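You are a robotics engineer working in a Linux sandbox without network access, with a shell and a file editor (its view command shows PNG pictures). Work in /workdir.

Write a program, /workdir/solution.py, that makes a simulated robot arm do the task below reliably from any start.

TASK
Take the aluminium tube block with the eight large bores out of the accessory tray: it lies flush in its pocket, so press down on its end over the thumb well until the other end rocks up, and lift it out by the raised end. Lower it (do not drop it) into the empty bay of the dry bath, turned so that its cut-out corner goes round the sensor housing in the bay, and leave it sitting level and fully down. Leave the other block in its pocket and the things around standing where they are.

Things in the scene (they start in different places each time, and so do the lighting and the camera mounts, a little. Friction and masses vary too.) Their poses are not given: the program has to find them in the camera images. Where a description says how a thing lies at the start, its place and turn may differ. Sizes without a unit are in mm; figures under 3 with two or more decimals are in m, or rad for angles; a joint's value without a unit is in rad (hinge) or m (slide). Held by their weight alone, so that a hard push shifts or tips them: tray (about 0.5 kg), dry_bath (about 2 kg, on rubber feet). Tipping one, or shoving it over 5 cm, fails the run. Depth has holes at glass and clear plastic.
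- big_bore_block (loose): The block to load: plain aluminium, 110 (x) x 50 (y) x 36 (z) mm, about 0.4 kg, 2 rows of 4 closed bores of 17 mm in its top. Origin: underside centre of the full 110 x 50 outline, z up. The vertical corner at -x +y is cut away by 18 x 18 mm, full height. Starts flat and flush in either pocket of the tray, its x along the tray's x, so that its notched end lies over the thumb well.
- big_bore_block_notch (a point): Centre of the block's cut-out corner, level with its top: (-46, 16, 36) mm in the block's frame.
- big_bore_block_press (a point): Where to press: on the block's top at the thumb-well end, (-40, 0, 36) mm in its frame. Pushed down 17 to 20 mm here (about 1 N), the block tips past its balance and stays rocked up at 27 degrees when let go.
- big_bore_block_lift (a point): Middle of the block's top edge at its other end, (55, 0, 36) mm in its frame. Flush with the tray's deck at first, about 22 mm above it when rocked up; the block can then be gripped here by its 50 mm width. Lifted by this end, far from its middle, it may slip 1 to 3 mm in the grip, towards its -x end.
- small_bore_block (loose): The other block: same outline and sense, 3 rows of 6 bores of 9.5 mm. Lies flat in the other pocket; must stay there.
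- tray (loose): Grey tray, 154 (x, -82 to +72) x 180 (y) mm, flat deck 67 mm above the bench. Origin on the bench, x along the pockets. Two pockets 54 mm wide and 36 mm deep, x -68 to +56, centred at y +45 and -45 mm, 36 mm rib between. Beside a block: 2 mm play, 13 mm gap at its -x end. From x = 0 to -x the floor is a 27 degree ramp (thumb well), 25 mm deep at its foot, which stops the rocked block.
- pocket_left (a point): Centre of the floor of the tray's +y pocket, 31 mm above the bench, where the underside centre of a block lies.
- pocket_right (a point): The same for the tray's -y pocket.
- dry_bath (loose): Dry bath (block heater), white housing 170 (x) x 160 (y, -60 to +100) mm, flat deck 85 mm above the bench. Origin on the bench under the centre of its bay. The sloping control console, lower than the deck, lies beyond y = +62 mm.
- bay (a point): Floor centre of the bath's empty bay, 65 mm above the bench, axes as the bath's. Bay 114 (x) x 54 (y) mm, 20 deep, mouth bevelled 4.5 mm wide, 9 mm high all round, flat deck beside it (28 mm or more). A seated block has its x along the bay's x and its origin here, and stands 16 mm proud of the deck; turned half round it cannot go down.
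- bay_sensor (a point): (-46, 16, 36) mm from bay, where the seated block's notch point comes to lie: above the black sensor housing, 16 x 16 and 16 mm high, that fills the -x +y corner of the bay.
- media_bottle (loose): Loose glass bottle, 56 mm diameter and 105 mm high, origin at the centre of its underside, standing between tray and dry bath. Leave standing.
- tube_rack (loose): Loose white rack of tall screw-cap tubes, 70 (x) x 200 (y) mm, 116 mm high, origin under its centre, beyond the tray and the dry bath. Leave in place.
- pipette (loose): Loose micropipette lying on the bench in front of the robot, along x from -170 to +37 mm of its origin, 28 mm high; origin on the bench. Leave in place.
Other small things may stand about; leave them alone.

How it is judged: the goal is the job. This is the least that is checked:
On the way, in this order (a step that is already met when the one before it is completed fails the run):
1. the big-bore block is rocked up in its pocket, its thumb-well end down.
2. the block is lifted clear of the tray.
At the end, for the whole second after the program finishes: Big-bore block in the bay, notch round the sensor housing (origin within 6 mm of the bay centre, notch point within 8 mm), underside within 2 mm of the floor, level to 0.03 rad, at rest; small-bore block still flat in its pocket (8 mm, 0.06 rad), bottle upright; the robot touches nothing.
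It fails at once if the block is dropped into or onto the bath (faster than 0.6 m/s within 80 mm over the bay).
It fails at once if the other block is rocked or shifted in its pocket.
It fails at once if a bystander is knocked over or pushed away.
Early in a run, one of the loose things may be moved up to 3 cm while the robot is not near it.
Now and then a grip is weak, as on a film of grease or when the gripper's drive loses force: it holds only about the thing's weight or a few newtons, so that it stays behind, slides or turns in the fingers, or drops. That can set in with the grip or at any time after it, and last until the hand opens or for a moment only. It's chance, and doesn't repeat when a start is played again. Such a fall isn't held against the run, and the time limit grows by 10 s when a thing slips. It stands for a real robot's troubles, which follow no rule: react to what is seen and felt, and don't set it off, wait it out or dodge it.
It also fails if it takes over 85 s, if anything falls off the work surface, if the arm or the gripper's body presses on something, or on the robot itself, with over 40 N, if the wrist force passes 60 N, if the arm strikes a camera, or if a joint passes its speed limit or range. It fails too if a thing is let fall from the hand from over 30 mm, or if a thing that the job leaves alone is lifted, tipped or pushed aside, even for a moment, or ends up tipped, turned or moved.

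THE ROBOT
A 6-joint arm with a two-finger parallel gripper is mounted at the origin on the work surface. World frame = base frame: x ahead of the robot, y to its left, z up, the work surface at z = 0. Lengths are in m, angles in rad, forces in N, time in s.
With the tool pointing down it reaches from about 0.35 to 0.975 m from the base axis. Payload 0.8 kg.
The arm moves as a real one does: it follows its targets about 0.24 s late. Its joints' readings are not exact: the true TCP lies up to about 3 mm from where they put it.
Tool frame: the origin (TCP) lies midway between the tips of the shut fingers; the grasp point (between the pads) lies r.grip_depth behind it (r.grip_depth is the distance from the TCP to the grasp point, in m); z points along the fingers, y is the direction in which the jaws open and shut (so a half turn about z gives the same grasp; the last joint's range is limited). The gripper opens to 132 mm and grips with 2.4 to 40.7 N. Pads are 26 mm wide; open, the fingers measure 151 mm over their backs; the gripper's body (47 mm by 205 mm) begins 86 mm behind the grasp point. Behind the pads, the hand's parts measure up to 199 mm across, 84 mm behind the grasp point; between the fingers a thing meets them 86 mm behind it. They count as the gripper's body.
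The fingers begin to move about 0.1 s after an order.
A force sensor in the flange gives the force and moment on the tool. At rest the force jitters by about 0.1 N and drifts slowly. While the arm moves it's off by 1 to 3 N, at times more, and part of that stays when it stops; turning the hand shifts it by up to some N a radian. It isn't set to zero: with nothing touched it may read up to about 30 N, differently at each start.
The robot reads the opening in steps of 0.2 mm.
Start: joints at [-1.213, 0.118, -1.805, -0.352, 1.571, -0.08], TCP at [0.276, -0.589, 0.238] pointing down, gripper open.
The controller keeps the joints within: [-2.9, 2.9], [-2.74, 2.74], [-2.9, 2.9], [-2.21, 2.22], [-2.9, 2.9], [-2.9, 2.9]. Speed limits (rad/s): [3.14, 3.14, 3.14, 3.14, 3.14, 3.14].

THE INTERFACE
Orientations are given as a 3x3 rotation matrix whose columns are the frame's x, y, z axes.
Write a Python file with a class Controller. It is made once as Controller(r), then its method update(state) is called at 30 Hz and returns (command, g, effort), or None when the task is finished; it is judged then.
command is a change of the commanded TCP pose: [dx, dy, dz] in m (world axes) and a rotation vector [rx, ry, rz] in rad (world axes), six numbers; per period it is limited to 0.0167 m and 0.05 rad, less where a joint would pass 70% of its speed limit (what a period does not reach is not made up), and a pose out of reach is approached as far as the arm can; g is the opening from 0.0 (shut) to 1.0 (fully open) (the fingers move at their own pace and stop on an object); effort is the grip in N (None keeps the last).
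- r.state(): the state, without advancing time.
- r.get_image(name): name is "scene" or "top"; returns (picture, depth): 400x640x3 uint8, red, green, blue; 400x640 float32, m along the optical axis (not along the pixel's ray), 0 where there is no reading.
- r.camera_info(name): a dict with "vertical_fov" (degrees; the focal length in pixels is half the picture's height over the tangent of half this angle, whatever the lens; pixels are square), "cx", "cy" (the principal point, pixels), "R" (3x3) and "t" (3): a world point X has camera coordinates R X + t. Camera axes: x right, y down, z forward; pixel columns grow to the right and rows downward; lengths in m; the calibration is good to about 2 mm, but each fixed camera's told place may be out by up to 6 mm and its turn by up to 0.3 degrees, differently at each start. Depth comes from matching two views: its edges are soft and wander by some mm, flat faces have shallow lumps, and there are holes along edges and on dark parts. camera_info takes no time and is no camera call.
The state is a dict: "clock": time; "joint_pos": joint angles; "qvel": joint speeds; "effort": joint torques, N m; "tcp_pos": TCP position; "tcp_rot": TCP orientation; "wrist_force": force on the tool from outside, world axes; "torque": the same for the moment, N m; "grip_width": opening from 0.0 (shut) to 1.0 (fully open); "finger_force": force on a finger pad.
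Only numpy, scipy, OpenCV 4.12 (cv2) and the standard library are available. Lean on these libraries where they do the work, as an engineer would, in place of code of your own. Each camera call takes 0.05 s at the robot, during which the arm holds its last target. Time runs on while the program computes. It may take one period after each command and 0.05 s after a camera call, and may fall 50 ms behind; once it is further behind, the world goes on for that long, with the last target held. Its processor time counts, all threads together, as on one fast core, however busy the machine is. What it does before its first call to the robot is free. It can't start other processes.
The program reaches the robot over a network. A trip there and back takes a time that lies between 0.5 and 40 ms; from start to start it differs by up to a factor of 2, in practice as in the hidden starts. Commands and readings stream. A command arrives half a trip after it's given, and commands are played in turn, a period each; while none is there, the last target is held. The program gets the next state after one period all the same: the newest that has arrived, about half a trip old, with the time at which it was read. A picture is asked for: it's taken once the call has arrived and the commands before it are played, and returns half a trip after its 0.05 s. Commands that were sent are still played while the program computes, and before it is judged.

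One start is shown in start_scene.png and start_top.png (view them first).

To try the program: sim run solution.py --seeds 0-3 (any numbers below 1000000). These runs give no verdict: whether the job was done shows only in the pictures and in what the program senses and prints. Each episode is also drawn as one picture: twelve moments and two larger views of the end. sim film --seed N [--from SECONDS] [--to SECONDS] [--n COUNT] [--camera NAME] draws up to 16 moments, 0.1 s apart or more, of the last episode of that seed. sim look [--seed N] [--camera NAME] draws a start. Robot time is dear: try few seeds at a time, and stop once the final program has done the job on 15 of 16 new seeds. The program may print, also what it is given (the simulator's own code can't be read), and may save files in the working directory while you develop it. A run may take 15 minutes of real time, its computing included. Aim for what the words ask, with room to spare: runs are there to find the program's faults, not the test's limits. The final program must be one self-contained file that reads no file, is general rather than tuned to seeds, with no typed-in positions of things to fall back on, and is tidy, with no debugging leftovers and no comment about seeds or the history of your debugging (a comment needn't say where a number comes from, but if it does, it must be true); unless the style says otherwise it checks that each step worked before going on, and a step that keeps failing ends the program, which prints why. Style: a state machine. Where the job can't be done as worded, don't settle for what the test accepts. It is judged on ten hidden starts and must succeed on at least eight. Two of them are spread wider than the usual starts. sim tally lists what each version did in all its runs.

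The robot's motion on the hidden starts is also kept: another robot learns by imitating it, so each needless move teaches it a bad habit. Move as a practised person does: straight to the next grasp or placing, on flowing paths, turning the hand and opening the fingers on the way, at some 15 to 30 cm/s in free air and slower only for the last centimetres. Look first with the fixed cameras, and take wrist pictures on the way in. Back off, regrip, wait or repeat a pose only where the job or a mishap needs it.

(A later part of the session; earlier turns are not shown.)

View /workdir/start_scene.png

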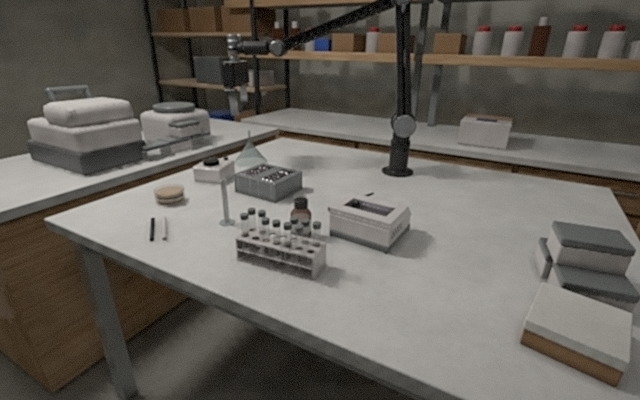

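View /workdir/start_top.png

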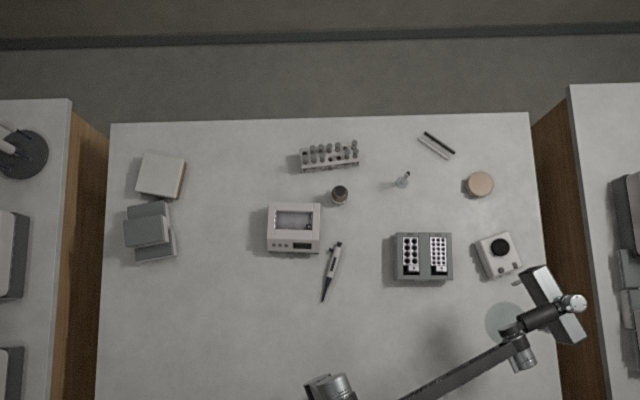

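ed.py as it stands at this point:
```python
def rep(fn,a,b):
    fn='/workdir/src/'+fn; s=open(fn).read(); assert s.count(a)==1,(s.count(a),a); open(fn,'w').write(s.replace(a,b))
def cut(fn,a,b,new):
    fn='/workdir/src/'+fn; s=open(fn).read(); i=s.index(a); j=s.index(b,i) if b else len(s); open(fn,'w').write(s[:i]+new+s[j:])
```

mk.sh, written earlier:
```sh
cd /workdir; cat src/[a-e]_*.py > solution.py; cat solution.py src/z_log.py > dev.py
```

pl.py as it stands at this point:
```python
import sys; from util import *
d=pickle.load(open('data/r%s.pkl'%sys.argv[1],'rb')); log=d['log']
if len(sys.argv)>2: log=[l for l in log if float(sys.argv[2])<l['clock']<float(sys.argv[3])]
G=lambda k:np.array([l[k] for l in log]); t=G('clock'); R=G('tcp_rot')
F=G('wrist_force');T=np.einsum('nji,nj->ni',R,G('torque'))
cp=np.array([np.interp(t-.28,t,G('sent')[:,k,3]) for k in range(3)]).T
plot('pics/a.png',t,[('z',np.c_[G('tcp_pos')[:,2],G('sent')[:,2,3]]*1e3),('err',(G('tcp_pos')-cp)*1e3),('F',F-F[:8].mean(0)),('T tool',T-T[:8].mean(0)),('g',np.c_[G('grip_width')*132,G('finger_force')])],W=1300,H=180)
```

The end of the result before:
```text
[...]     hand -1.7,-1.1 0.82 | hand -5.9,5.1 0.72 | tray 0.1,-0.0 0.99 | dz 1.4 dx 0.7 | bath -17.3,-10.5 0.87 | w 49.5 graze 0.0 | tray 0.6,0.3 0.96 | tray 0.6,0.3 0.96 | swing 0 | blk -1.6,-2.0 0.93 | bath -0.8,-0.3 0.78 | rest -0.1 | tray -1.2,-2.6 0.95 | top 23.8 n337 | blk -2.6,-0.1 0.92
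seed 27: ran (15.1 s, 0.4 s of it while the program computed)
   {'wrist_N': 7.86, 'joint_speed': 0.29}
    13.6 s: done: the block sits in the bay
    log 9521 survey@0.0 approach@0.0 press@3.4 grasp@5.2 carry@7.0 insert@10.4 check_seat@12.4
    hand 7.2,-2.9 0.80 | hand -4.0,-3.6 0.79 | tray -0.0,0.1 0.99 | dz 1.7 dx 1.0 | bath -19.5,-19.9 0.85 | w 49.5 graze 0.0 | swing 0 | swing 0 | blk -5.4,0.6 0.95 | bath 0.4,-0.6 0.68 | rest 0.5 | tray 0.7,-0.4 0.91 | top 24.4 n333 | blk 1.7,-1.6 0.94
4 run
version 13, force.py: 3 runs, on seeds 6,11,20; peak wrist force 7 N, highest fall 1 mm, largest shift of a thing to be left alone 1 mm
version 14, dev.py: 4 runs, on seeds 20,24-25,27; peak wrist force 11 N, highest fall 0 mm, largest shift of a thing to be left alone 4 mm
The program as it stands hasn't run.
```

```bash
cd /workdir; python3 - <<'E'
import re,ast
s=open('solution.py').read();t=ast.parse(s)
names={n.name for n in ast.walk(t) if isinstance(n,(ast.FunctionDef,ast.ClassDef))}|{n.id for n in ast.walk(t) if isinstance(n,ast.Name) and isinstance(n.ctx,ast.Store)}|{a.name for n in ast.walk(t) if isinstance(n,ast.ImportFrom) for a in n.names}
print([n for n in names if len(re.findall(r'\b%s\b'%n,s))<2], max(map(len,s.splitlines())), len(s.splitlines()))
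E
grep -n -i -e seed -e print -e 'open(' solution.py; sed -n '1,125p' solution.py
```

```text
['update', 'yaw_of'] 100 1326
945:        print(f"{self.arm.state['clock']:.1f} s: {text}")
"""Load the big-bore block from its tray into the dry bath.

The top camera finds the tray and the bath. Its calibration error is taken out
by sighting the hand above the tray and the carried block above the bay.
Heights are found by touch. The Controller at the end is the state machine.
"""
from collections import Counter, deque
from copy import copy
from functools import lru_cache
from itertools import product

import cv2
import numpy as np
from numpy.linalg import inv, norm
from scipy.interpolate import BSpline
from scipy.optimize import least_squares
from scipy.spatial import cKDTree
from scipy.spatial.transform import Rotation

cv2.setNumThreads(1)

MM = 1e-3
DT = 1 / 30
UP = np.array([0.0, 0.0, 1.0])

BLOCK = np.array([110, 50, 36]) * MM
TRAY_DECK, POCKET_FLOOR, POCKET_Y = 67 * MM, 31 * MM, 45 * MM
BATH_DECK, BAY_FLOOR = 85 * MM, 65 * MM
TRAY_BOX = np.array([(-82, -90, 0), (72, 90, 67)]) * MM
BATH_BOX = np.array([(-85, -60, 0), (85, 100, 85)]) * MM
POCKET_SPACE = np.array([(-58, -19, 8), (46, 19, 46)]) * MM
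BLOCK_BOXES = np.array([[(-37, -25, 0), (55, 25, 36)], [(-55, -25, 0), (-37, 7, 36)]]) * MM
ROCK = np.radians(27)
MAX_OPENING = 132 * MM
FIRM_GRIP, PIVOT_GRIP = 40.7, 6.0
PICTURE_AGE = 0.055  # by which a picture is older than the state read just after it
BORE_SINK = 9 * MM  # by which the bores lower the block's top in a depth picture
FREE_SPEED = 0.28
FREE_HEIGHT = 0.17  # the empty hand clears the things on the bench
CARRY_HEIGHT = 0.235  # so does the block, even when it hangs by one end
WORK_AREA = np.array([(0.08, -0.62), (1.0, 0.62)])


# ---------------------------------------------------------------- geometry

def pose(position=(0, 0, 0), rotvec=(0, 0, 0)):
    """A 4x4 transform."""
    T = np.eye(4)
    T[:3, :3] = cv2.Rodrigues(np.array(rotvec, float))[0]
    T[:3, 3] = position
    return T


def moved(T, offset):
    """T shifted along the world axes."""
    return pose(offset) @ T


def apply(T, points):
    return np.asarray(points) @ T[:3, :3].T + T[:3, 3]


def turn_between(A, B):
    """The rotation vector, in world axes, that turns A into B."""
    return Rotation.from_matrix(B[:3, :3] @ A[:3, :3].T).as_rotvec()


def yaw_of(T):
    return np.arctan2(T[1, 0], T[0, 0])


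def box_corners(low, high):
    return np.array(list(product(*zip(low, high)))) * MM


def box_distance(T, box, points):
    """The signed distance of points from a box given by its low and high corners in T."""
    out = np.abs(apply(inv(T), points) - box.mean(0)) - np.ptp(box, axis=0) / 2
    return norm(np.maximum(out, 0), axis=-1) + np.minimum(out.max(-1), 0)


def frame(y, z, position=(0, 0, 0)):
    """The pose with these y and z axes."""
    T = pose(position)
    T[:3, :3] = np.column_stack([np.cross(y, z), y, z])
    return T


HALF_TURN = pose(rotvec=(0, 0, np.pi))
BLOCK_MIDDLE = pose(UP * BLOCK[2] / 2)
DOWN = pose(rotvec=(np.pi, 0, 0))
BLOCK_CORNERS = box_corners((-55, -25, 0), (55, 25, 36))
BALL = np.array([p / norm(p) for p in np.array(list(product((-1, 0, 1), repeat=3))) if p.any()])
BODY_CORNERS = box_corners((-24, -103, -185), (24, 103, -90))

START_JOINTS = np.array([-1.213, 0.118, -1.805, -0.352, 1.571, -0.08])
JOINT_RANGE = np.array([2.9, 2.74, 2.9, 2.21, 2.9, 2.9])
JOINT_AXES = np.array([[0, 0, 1], [0, 1, 0], [0, -1, 0], [0, 1, 0], [0, 0, 1], [0, -1, 0]])
LINKS = [pose(p) for p in ((0, 0.052, 0.2073), (0, 0, 0.4255), (0, 0, 0.4642),
                           (0, 0, 0.1622), (0, 0, 0), (0, -0.2314, 0))]
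TOOL_MOUNT = np.array([[0, -1, 0, 0], [0, 0, -1, 0], [1, 0, 0, 0], [0, 0, 0, 1.0]])


def forward(joints):
    """The TCP pose, and the joints' places and axes."""
    T, places, axes = np.eye(4), [], []
    for angle, axis, link in zip(joints, JOINT_AXES, LINKS):
        places.append(T[:3, 3])
        axes.append(T[:3, :3] @ axis)
        T = T @ pose(rotvec=axis * angle) @ link
    return T @ TOOL_MOUNT, np.array(places), np.array(axes)


def jacobian(joints):
    T, places, axes = forward(joints)
    return np.vstack([np.cross(axes, T[:3, 3] - places).T, axes.T])


def inverse(goal, joints, rounds=7):
    """The joint angles for a TCP pose near the one that `joints` give."""
    for _ in range(rounds):
        T, J = forward(joints)[0], jacobian(joints)
        error = np.r_[goal[:3, 3] - T[:3, 3], turn_between(T, goal)]
        joints = joints + np.linalg.solve(J.T @ J + 1e-5 * np.eye(6), J.T @ error)
    return joints
```

```bash
cd /workdir; python3 - <<'E'
from ed import *
f='a_head.py'
cut(f,"def yaw_of","def box_corners","")
rep(f,"TRAY_BOX = ","# Boxes are low and high corners in their thing's own frame.\nTRAY_BOX = ")
rep(f,"(1.0, 0.62)])","(1.0, 0.62)])  # the part of the bench that is searched")
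E
sh mk.sh; sim run solution.py --seeds 100-107 | sed -E 's/peaks \(.*\)://' | grep -v printed; sim tally | tail -2
```

```text
seed 100: ran (16.09 s, 0.26 s of it while the program computed)
   {'wrist_N': 7.39, 'joint_speed': 0.51}
    14.6 s: done: the block sits in the bay
seed 101: ran (14.34 s, 0.26 s of it while the program computed)
   {'wrist_N': 6.82, 'joint_speed': 0.2}
    12.9 s: done: the block sits in the bay
seed 102: ran (15.82 s, 0.51 s of it while the program computed)
   {'wrist_N': 8.55, 'joint_speed': 0.51}
    14.4 s: done: the block sits in the bay
seed 103: ran (14.09 s, 0.31 s of it while the program computed)
   {'wrist_N': 5.05, 'joint_speed': 0.23}
    12.6 s: done: the block sits in the bay
seed 104: ran (16.37 s, 0.46 s of it while the program computed)
   {'wrist_N': 7.77, 'joint_speed': 0.56}
    14.9 s: done: the block sits in the bay
seed 105: ran (15.87 s, 0.35 s of it while the program computed)
   {'wrist_N': 7.64, 'joint_speed': 0.46}
    14.4 s: done: the block sits in the bay
seed 106: ran (15.07 s, 0.25 s of it while the program computed)
   {'wrist_N': 6.67, 'joint_speed': 0.24}
    13.6 s: done: the block sits in the bay
seed 107: ran (16.14 s, 0.22 s of it while the program computed)
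   {'wrist_N': 6.29, 'joint_speed': 0.53}
    14.7 s: done: the block sits in the bay
seed 100 drawn, picture: /workdir/pics/film_63_100.png
seed 101 drawn, picture: /workdir/pics/film_63_101.png
seed 102 drawn, picture: /workdir/pics/film_63_102.png
seed 103 drawn, picture: /workdir/pics/film_63_103.png
seed 104 drawn, picture: /workdir/pics/film_63_104.png
seed 105 drawn, picture: /workdir/pics/film_63_105.png
seed 106 drawn, picture: /workdir/pics/film_63_106.png
seed 107 drawn, picture: /workdir/pics/film_63_107.png
8 run
version 14, dev.py: 4 runs, on seeds 20,24-25,27; peak wrist force 11 N, highest fall 0 mm, largest shift of a thing to be left alone 4 mm
version 15, solution.py as it stands: 8 runs, on seeds 100-107; peak wrist force 9 N, highest fall 0 mm, largest shift of a thing to be left alone 1 mm
```

```bash
cd /workdir; sim run solution.py --seeds 108-115 | sed -E 's/peaks \(.*\)://' | grep -v -e printed -e drawn; sim tally | tail -1; python3 - <<'E'
import cv2,glob,numpy as np
a=[];b=[]
for s in range(100,116):
    im=cv2.imread(sorted(glob.glob(f'pics/film_*_{s}.png'))[-1]);t=cv2.resize(im[830:1030,110:490],None,fx=1.25,fy=1.25,interpolation=cv2.INTER_CUBIC);c=cv2.resize(im[830:1010,730:1110],None,fx=1.25,fy=1.25,interpolation=cv2.INTER_CUBIC);cv2.putText(t,str(s),(4,16),0,.6,(0,0,255),2);a.append(np.vstack([t,c]))
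cv2.imwrite('pics/a.png',np.vstack([np.hstack(a[i:i+4]) for i in range(0,16,4)]))
E
```

View /workdir/pics/a.png

```text
seed 108: ran (16.01 s, 0.28 s of it while the program computed)
   {'wrist_N': 7.34, 'joint_speed': 0.55}
    14.6 s: done: the block sits in the bay
seed 109: ran (13.87 s, 0.3 s of it while the program computed)
   {'wrist_N': 7.06, 'joint_speed': 0.41}
    12.4 s: done: the block sits in the bay
seed 110: ran (14.35 s, 0.29 s of it while the program computed)
   {'wrist_N': 8.98, 'joint_speed': 0.26}
    12.9 s: done: the block sits in the bay
seed 111: ran (15.39 s, 0.29 s of it while the program computed)
   {'wrist_N': 8.45, 'joint_speed': 0.51}
    13.9 s: done: the block sits in the bay
seed 112: ran (16.5 s, 0.28 s of it while the program computed)
   {'wrist_N': 7.41, 'joint_speed': 0.41}
    15.0 s: done: the block sits in the bay
seed 113: ran (15.36 s, 0.22 s of it while the program computed)
   {'wrist_N': 9.19, 'joint_speed': 0.57}
    13.9 s: done: the block sits in the bay
seed 114: ran (34.3 s, 0.62 s of it while the program computed)
   {'wrist_N': 18.28, 'joint_speed': 0.31}
    11.0 s: the block stopped 19 mm above the bay's floor
    13.7 s: the block stopped 19 mm above the bay's floor
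    32.8 s: done: the block sits in the bay
seed 115: ran (19.97 s, 0.61 s of it while the program computed)
   {'wrist_N': 7.07, 'joint_speed': 0.23}
    6.9 s: the block has left the hand
    18.5 s: done: the block sits in the bay
8 run
version 15, solution.py as it stands: 16 runs, on seeds 100-115; peak wrist force 18 N, highest fall 0 mm, largest shift of a thing to be left alone 2 mm
```

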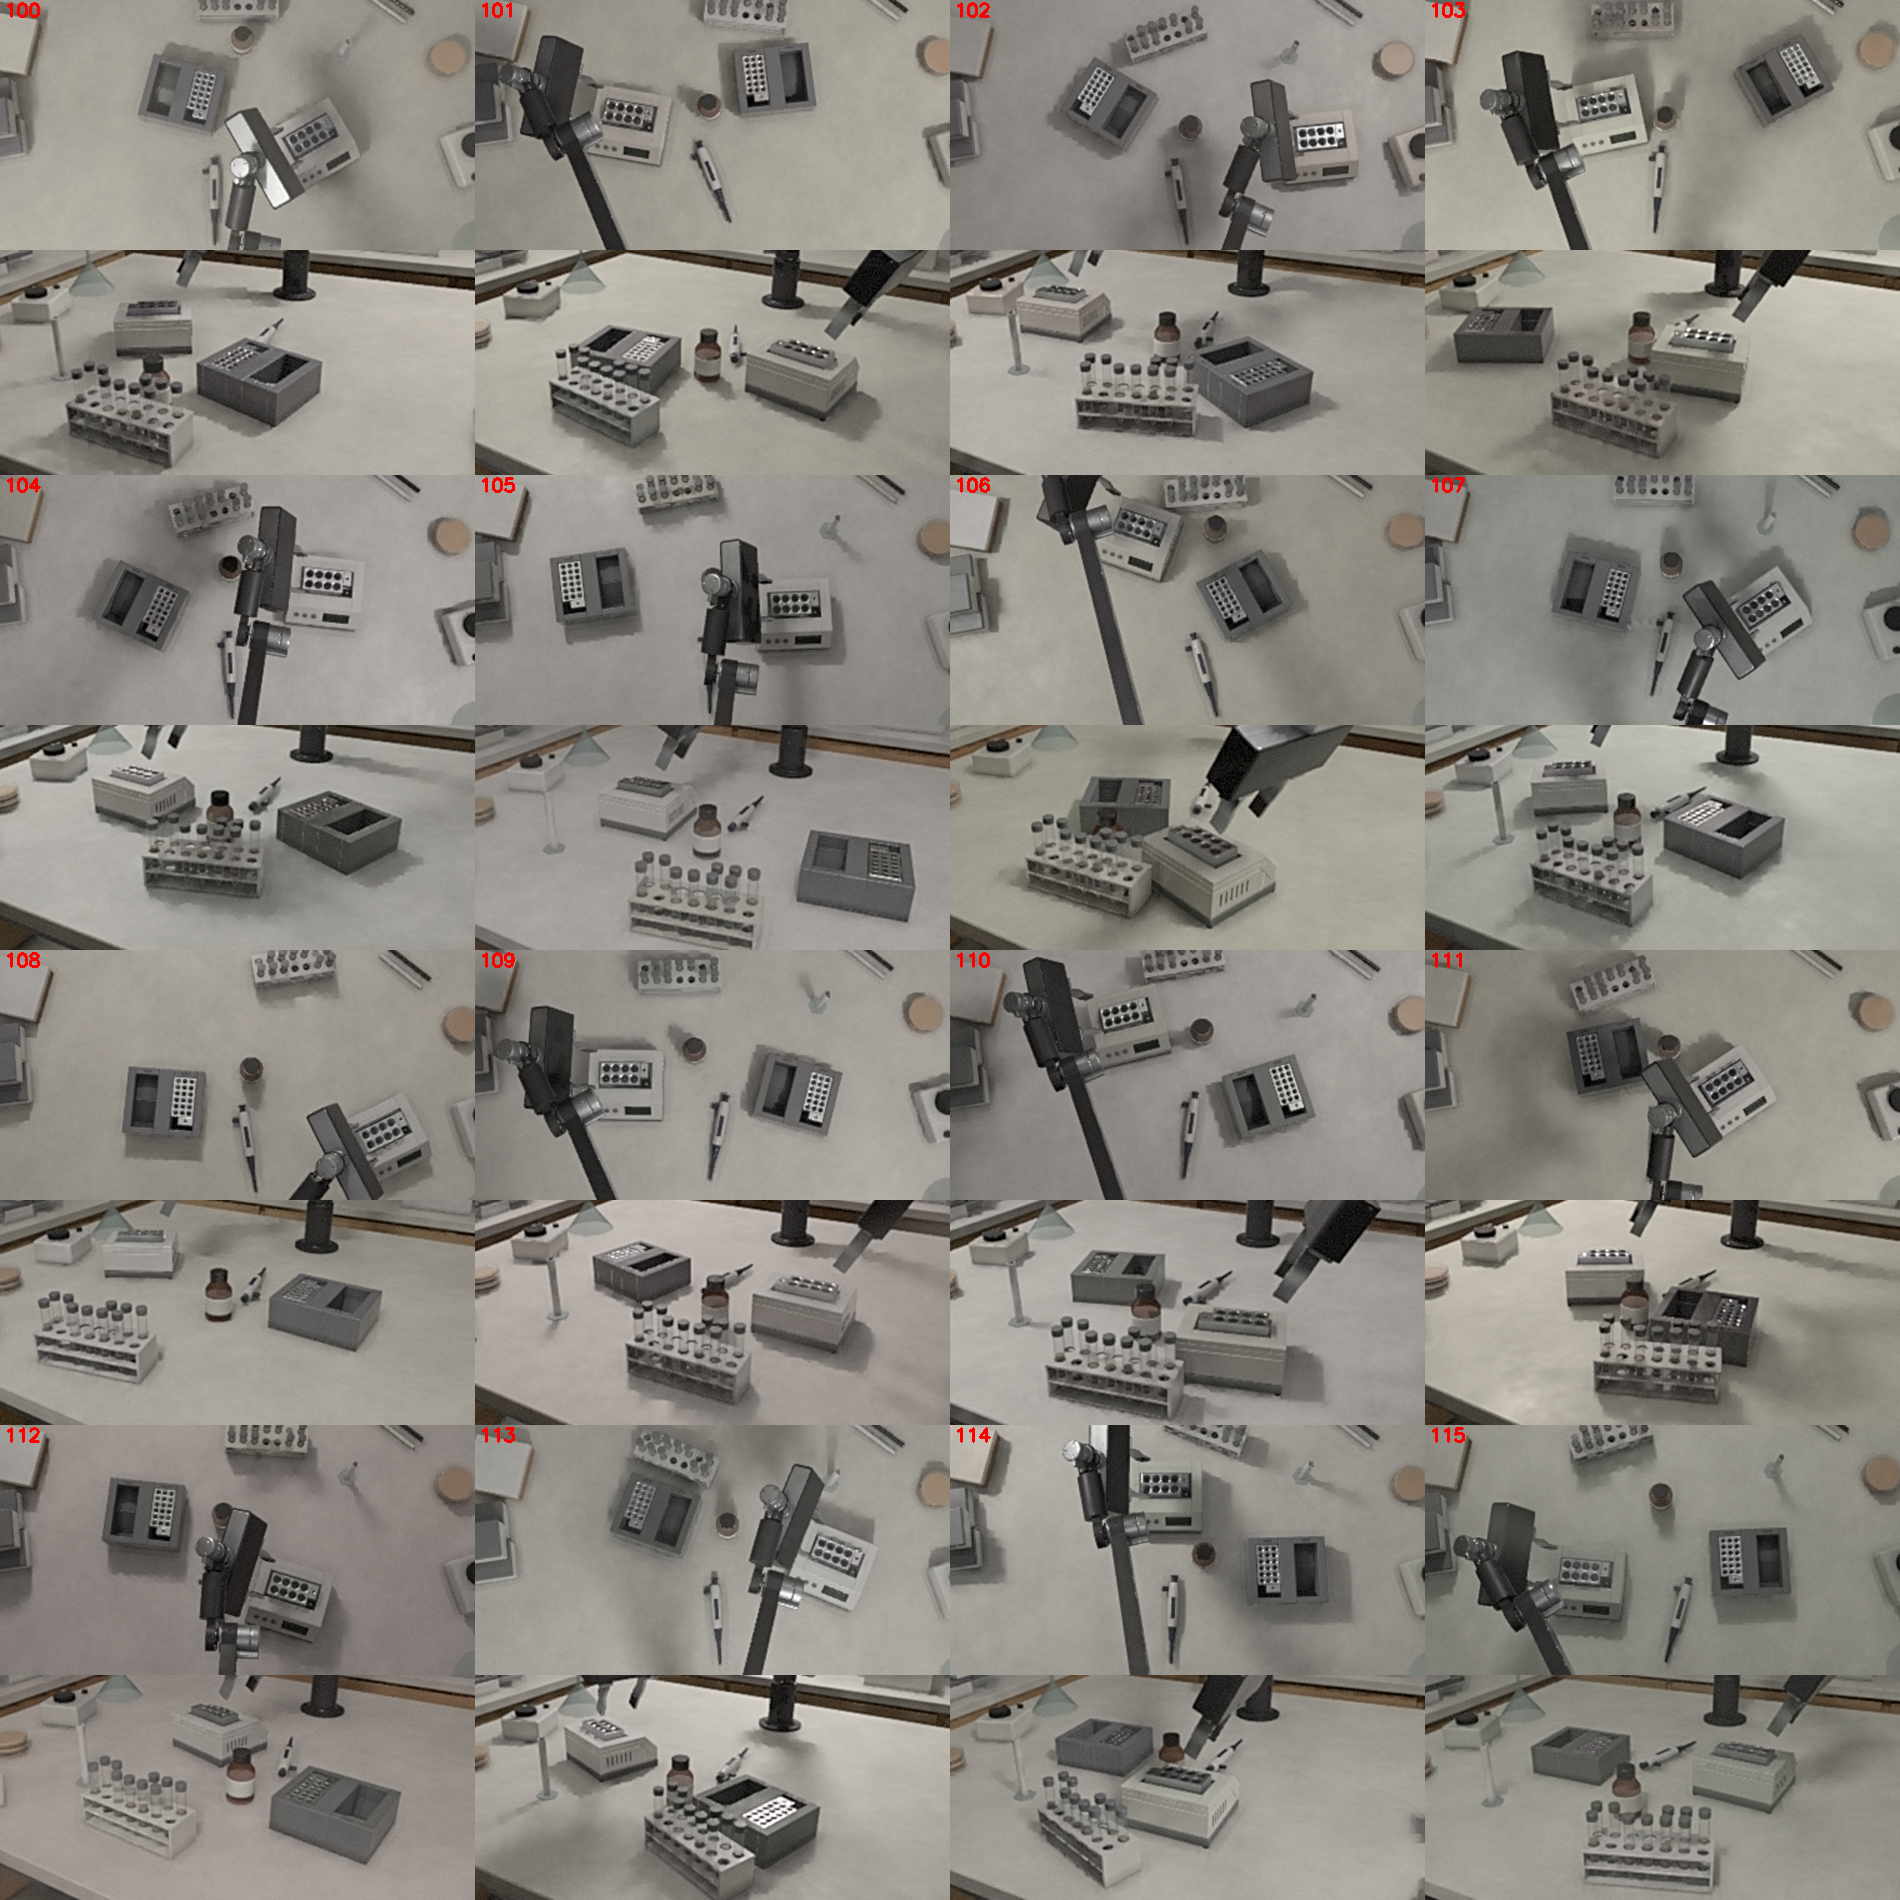

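```bash
cd /workdir; cp $(sim film --seed 114 --from 0 --to 11 --n 12 --camera top | awk '{print $NF}') pics/a.png; cp $(sim film --seed 114 --from 8.6 --to 11 --n 4 --camera scene | awk '{print $NF}') pics/b.png; cp $(sim film --seed 115 --from 5.9 --to 7.4 --n 6 --camera scene | awk '{print $NF}') pics/c.png
```

View /workdir/pics/a.png

View /workdir/pics/b.png

View /workdir/pics/c.png

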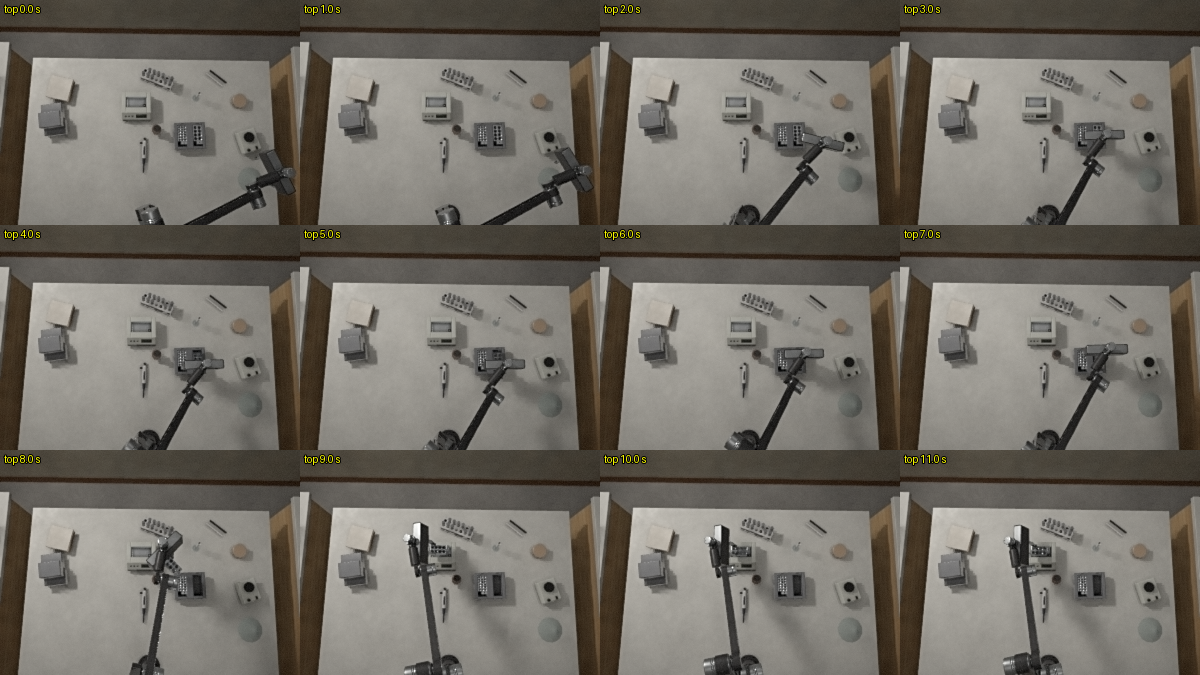

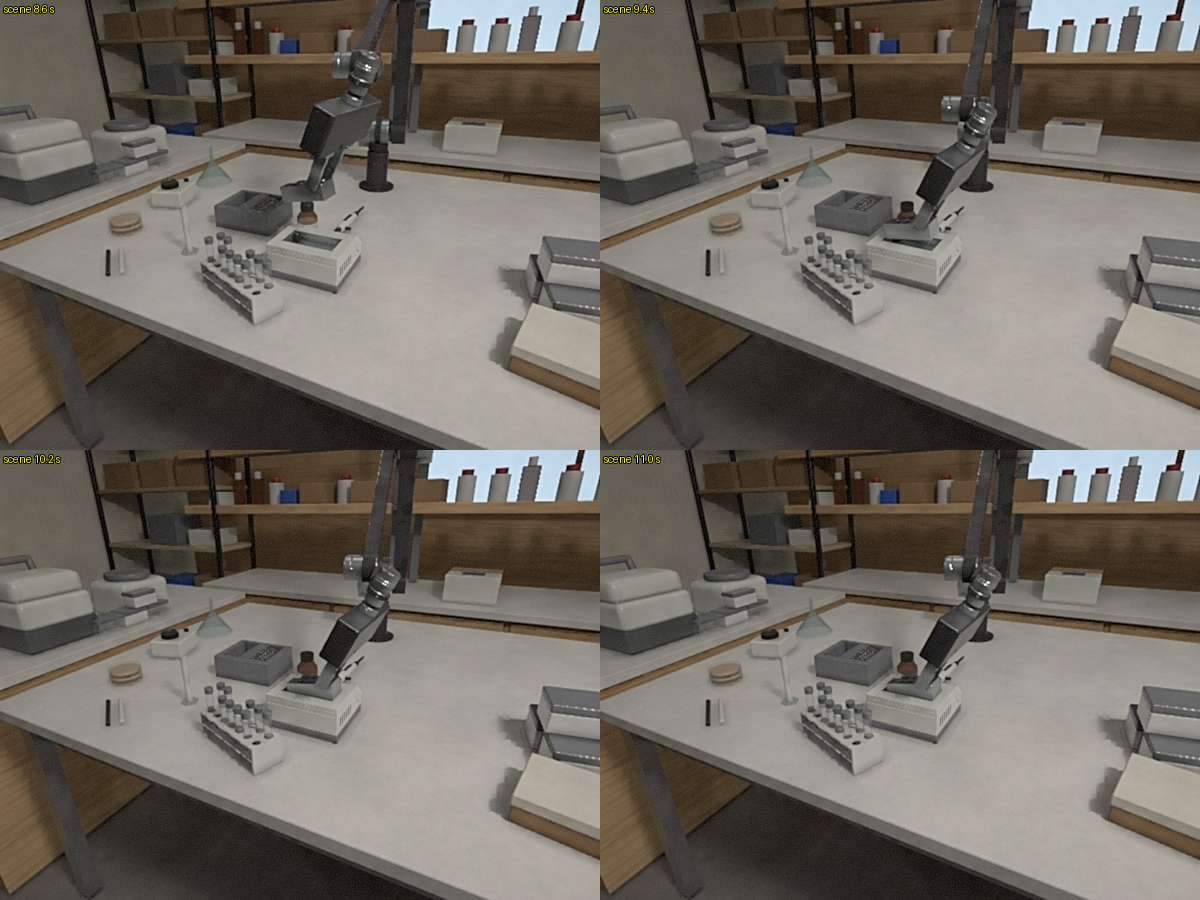

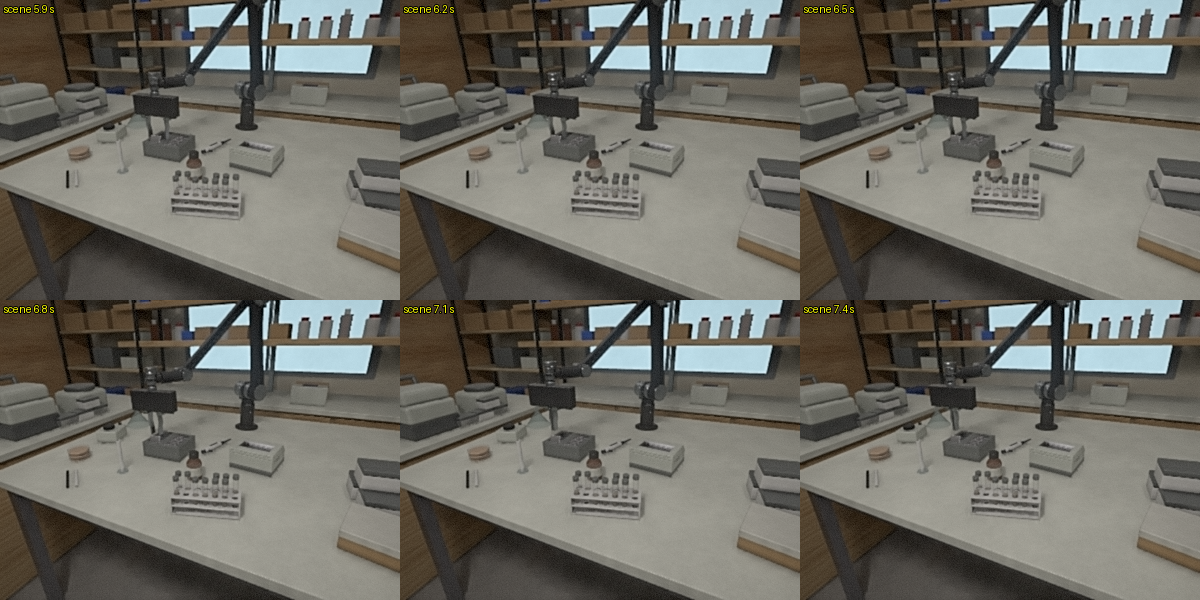

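```bash
cd /workdir; i=0; for c in scene top; do for t in 9.4 11.0 29.6 32.8; do cp $(sim film --seed 114 --from $t --to $(python3 -c "print($t+.1)") --n 1 --camera $c | awk '{print $NF}') pics/f$i.png; i=$((i+1)); done; done; python3 - <<'E'
import cv2,numpy as np
o=[cv2.resize(cv2.getRectSubPix(cv2.imread(f'pics/f{i}.png'),(90,80),(315,235) if i<4 else (280,210)),(405,360),interpolation=cv2.INTER_CUBIC) for i in range(8)]
cv2.imwrite('pics/a.png',np.clip(np.vstack([np.hstack(o[:4]),np.hstack(o[4:])])*1.4,0,255).astype(np.uint8))
E
sim tally | tail -1
```

View /workdir/pics/a.png

```text
version 15, solution.py as it stands: 16 runs, on seeds 100-115; peak wrist force 18 N, highest fall 0 mm, largest shift of a thing to be left alone 2 mm
```

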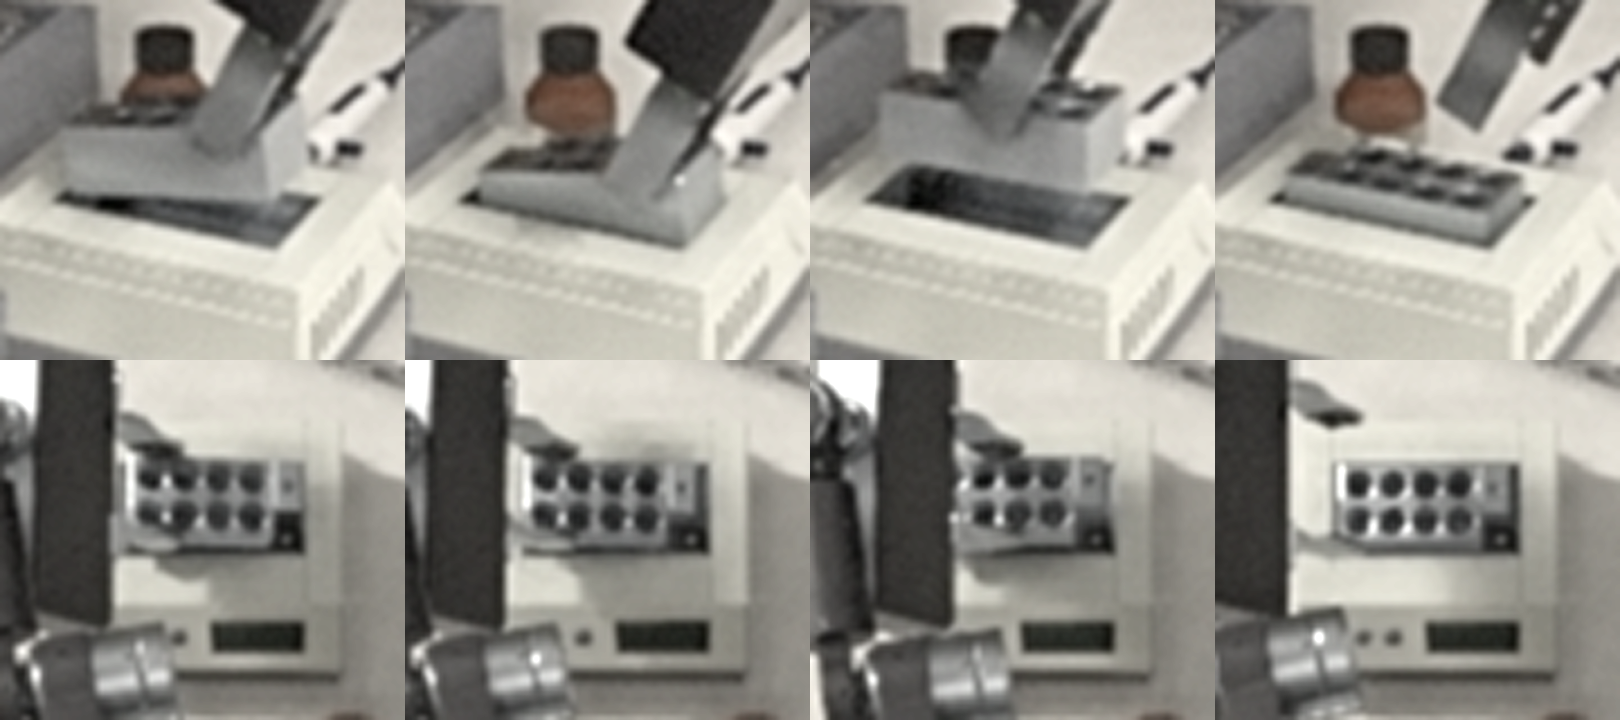

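```bash
cd /workdir; mkdir -p scratch; for f in *; do case $f in solution.py|start_*.png|pics|scratch) ;; *) mv $f scratch/;; esac; done; ls; sim tally | tail -1
```

```text
pics
scratch
solution.py
start_scene.png
start_top.png
version 15, solution.py as it stands: 16 runs, on seeds 100-115; peak wrist force 18 N, highest fall 0 mm, largest shift of a thing to be left alone 2 mm
```

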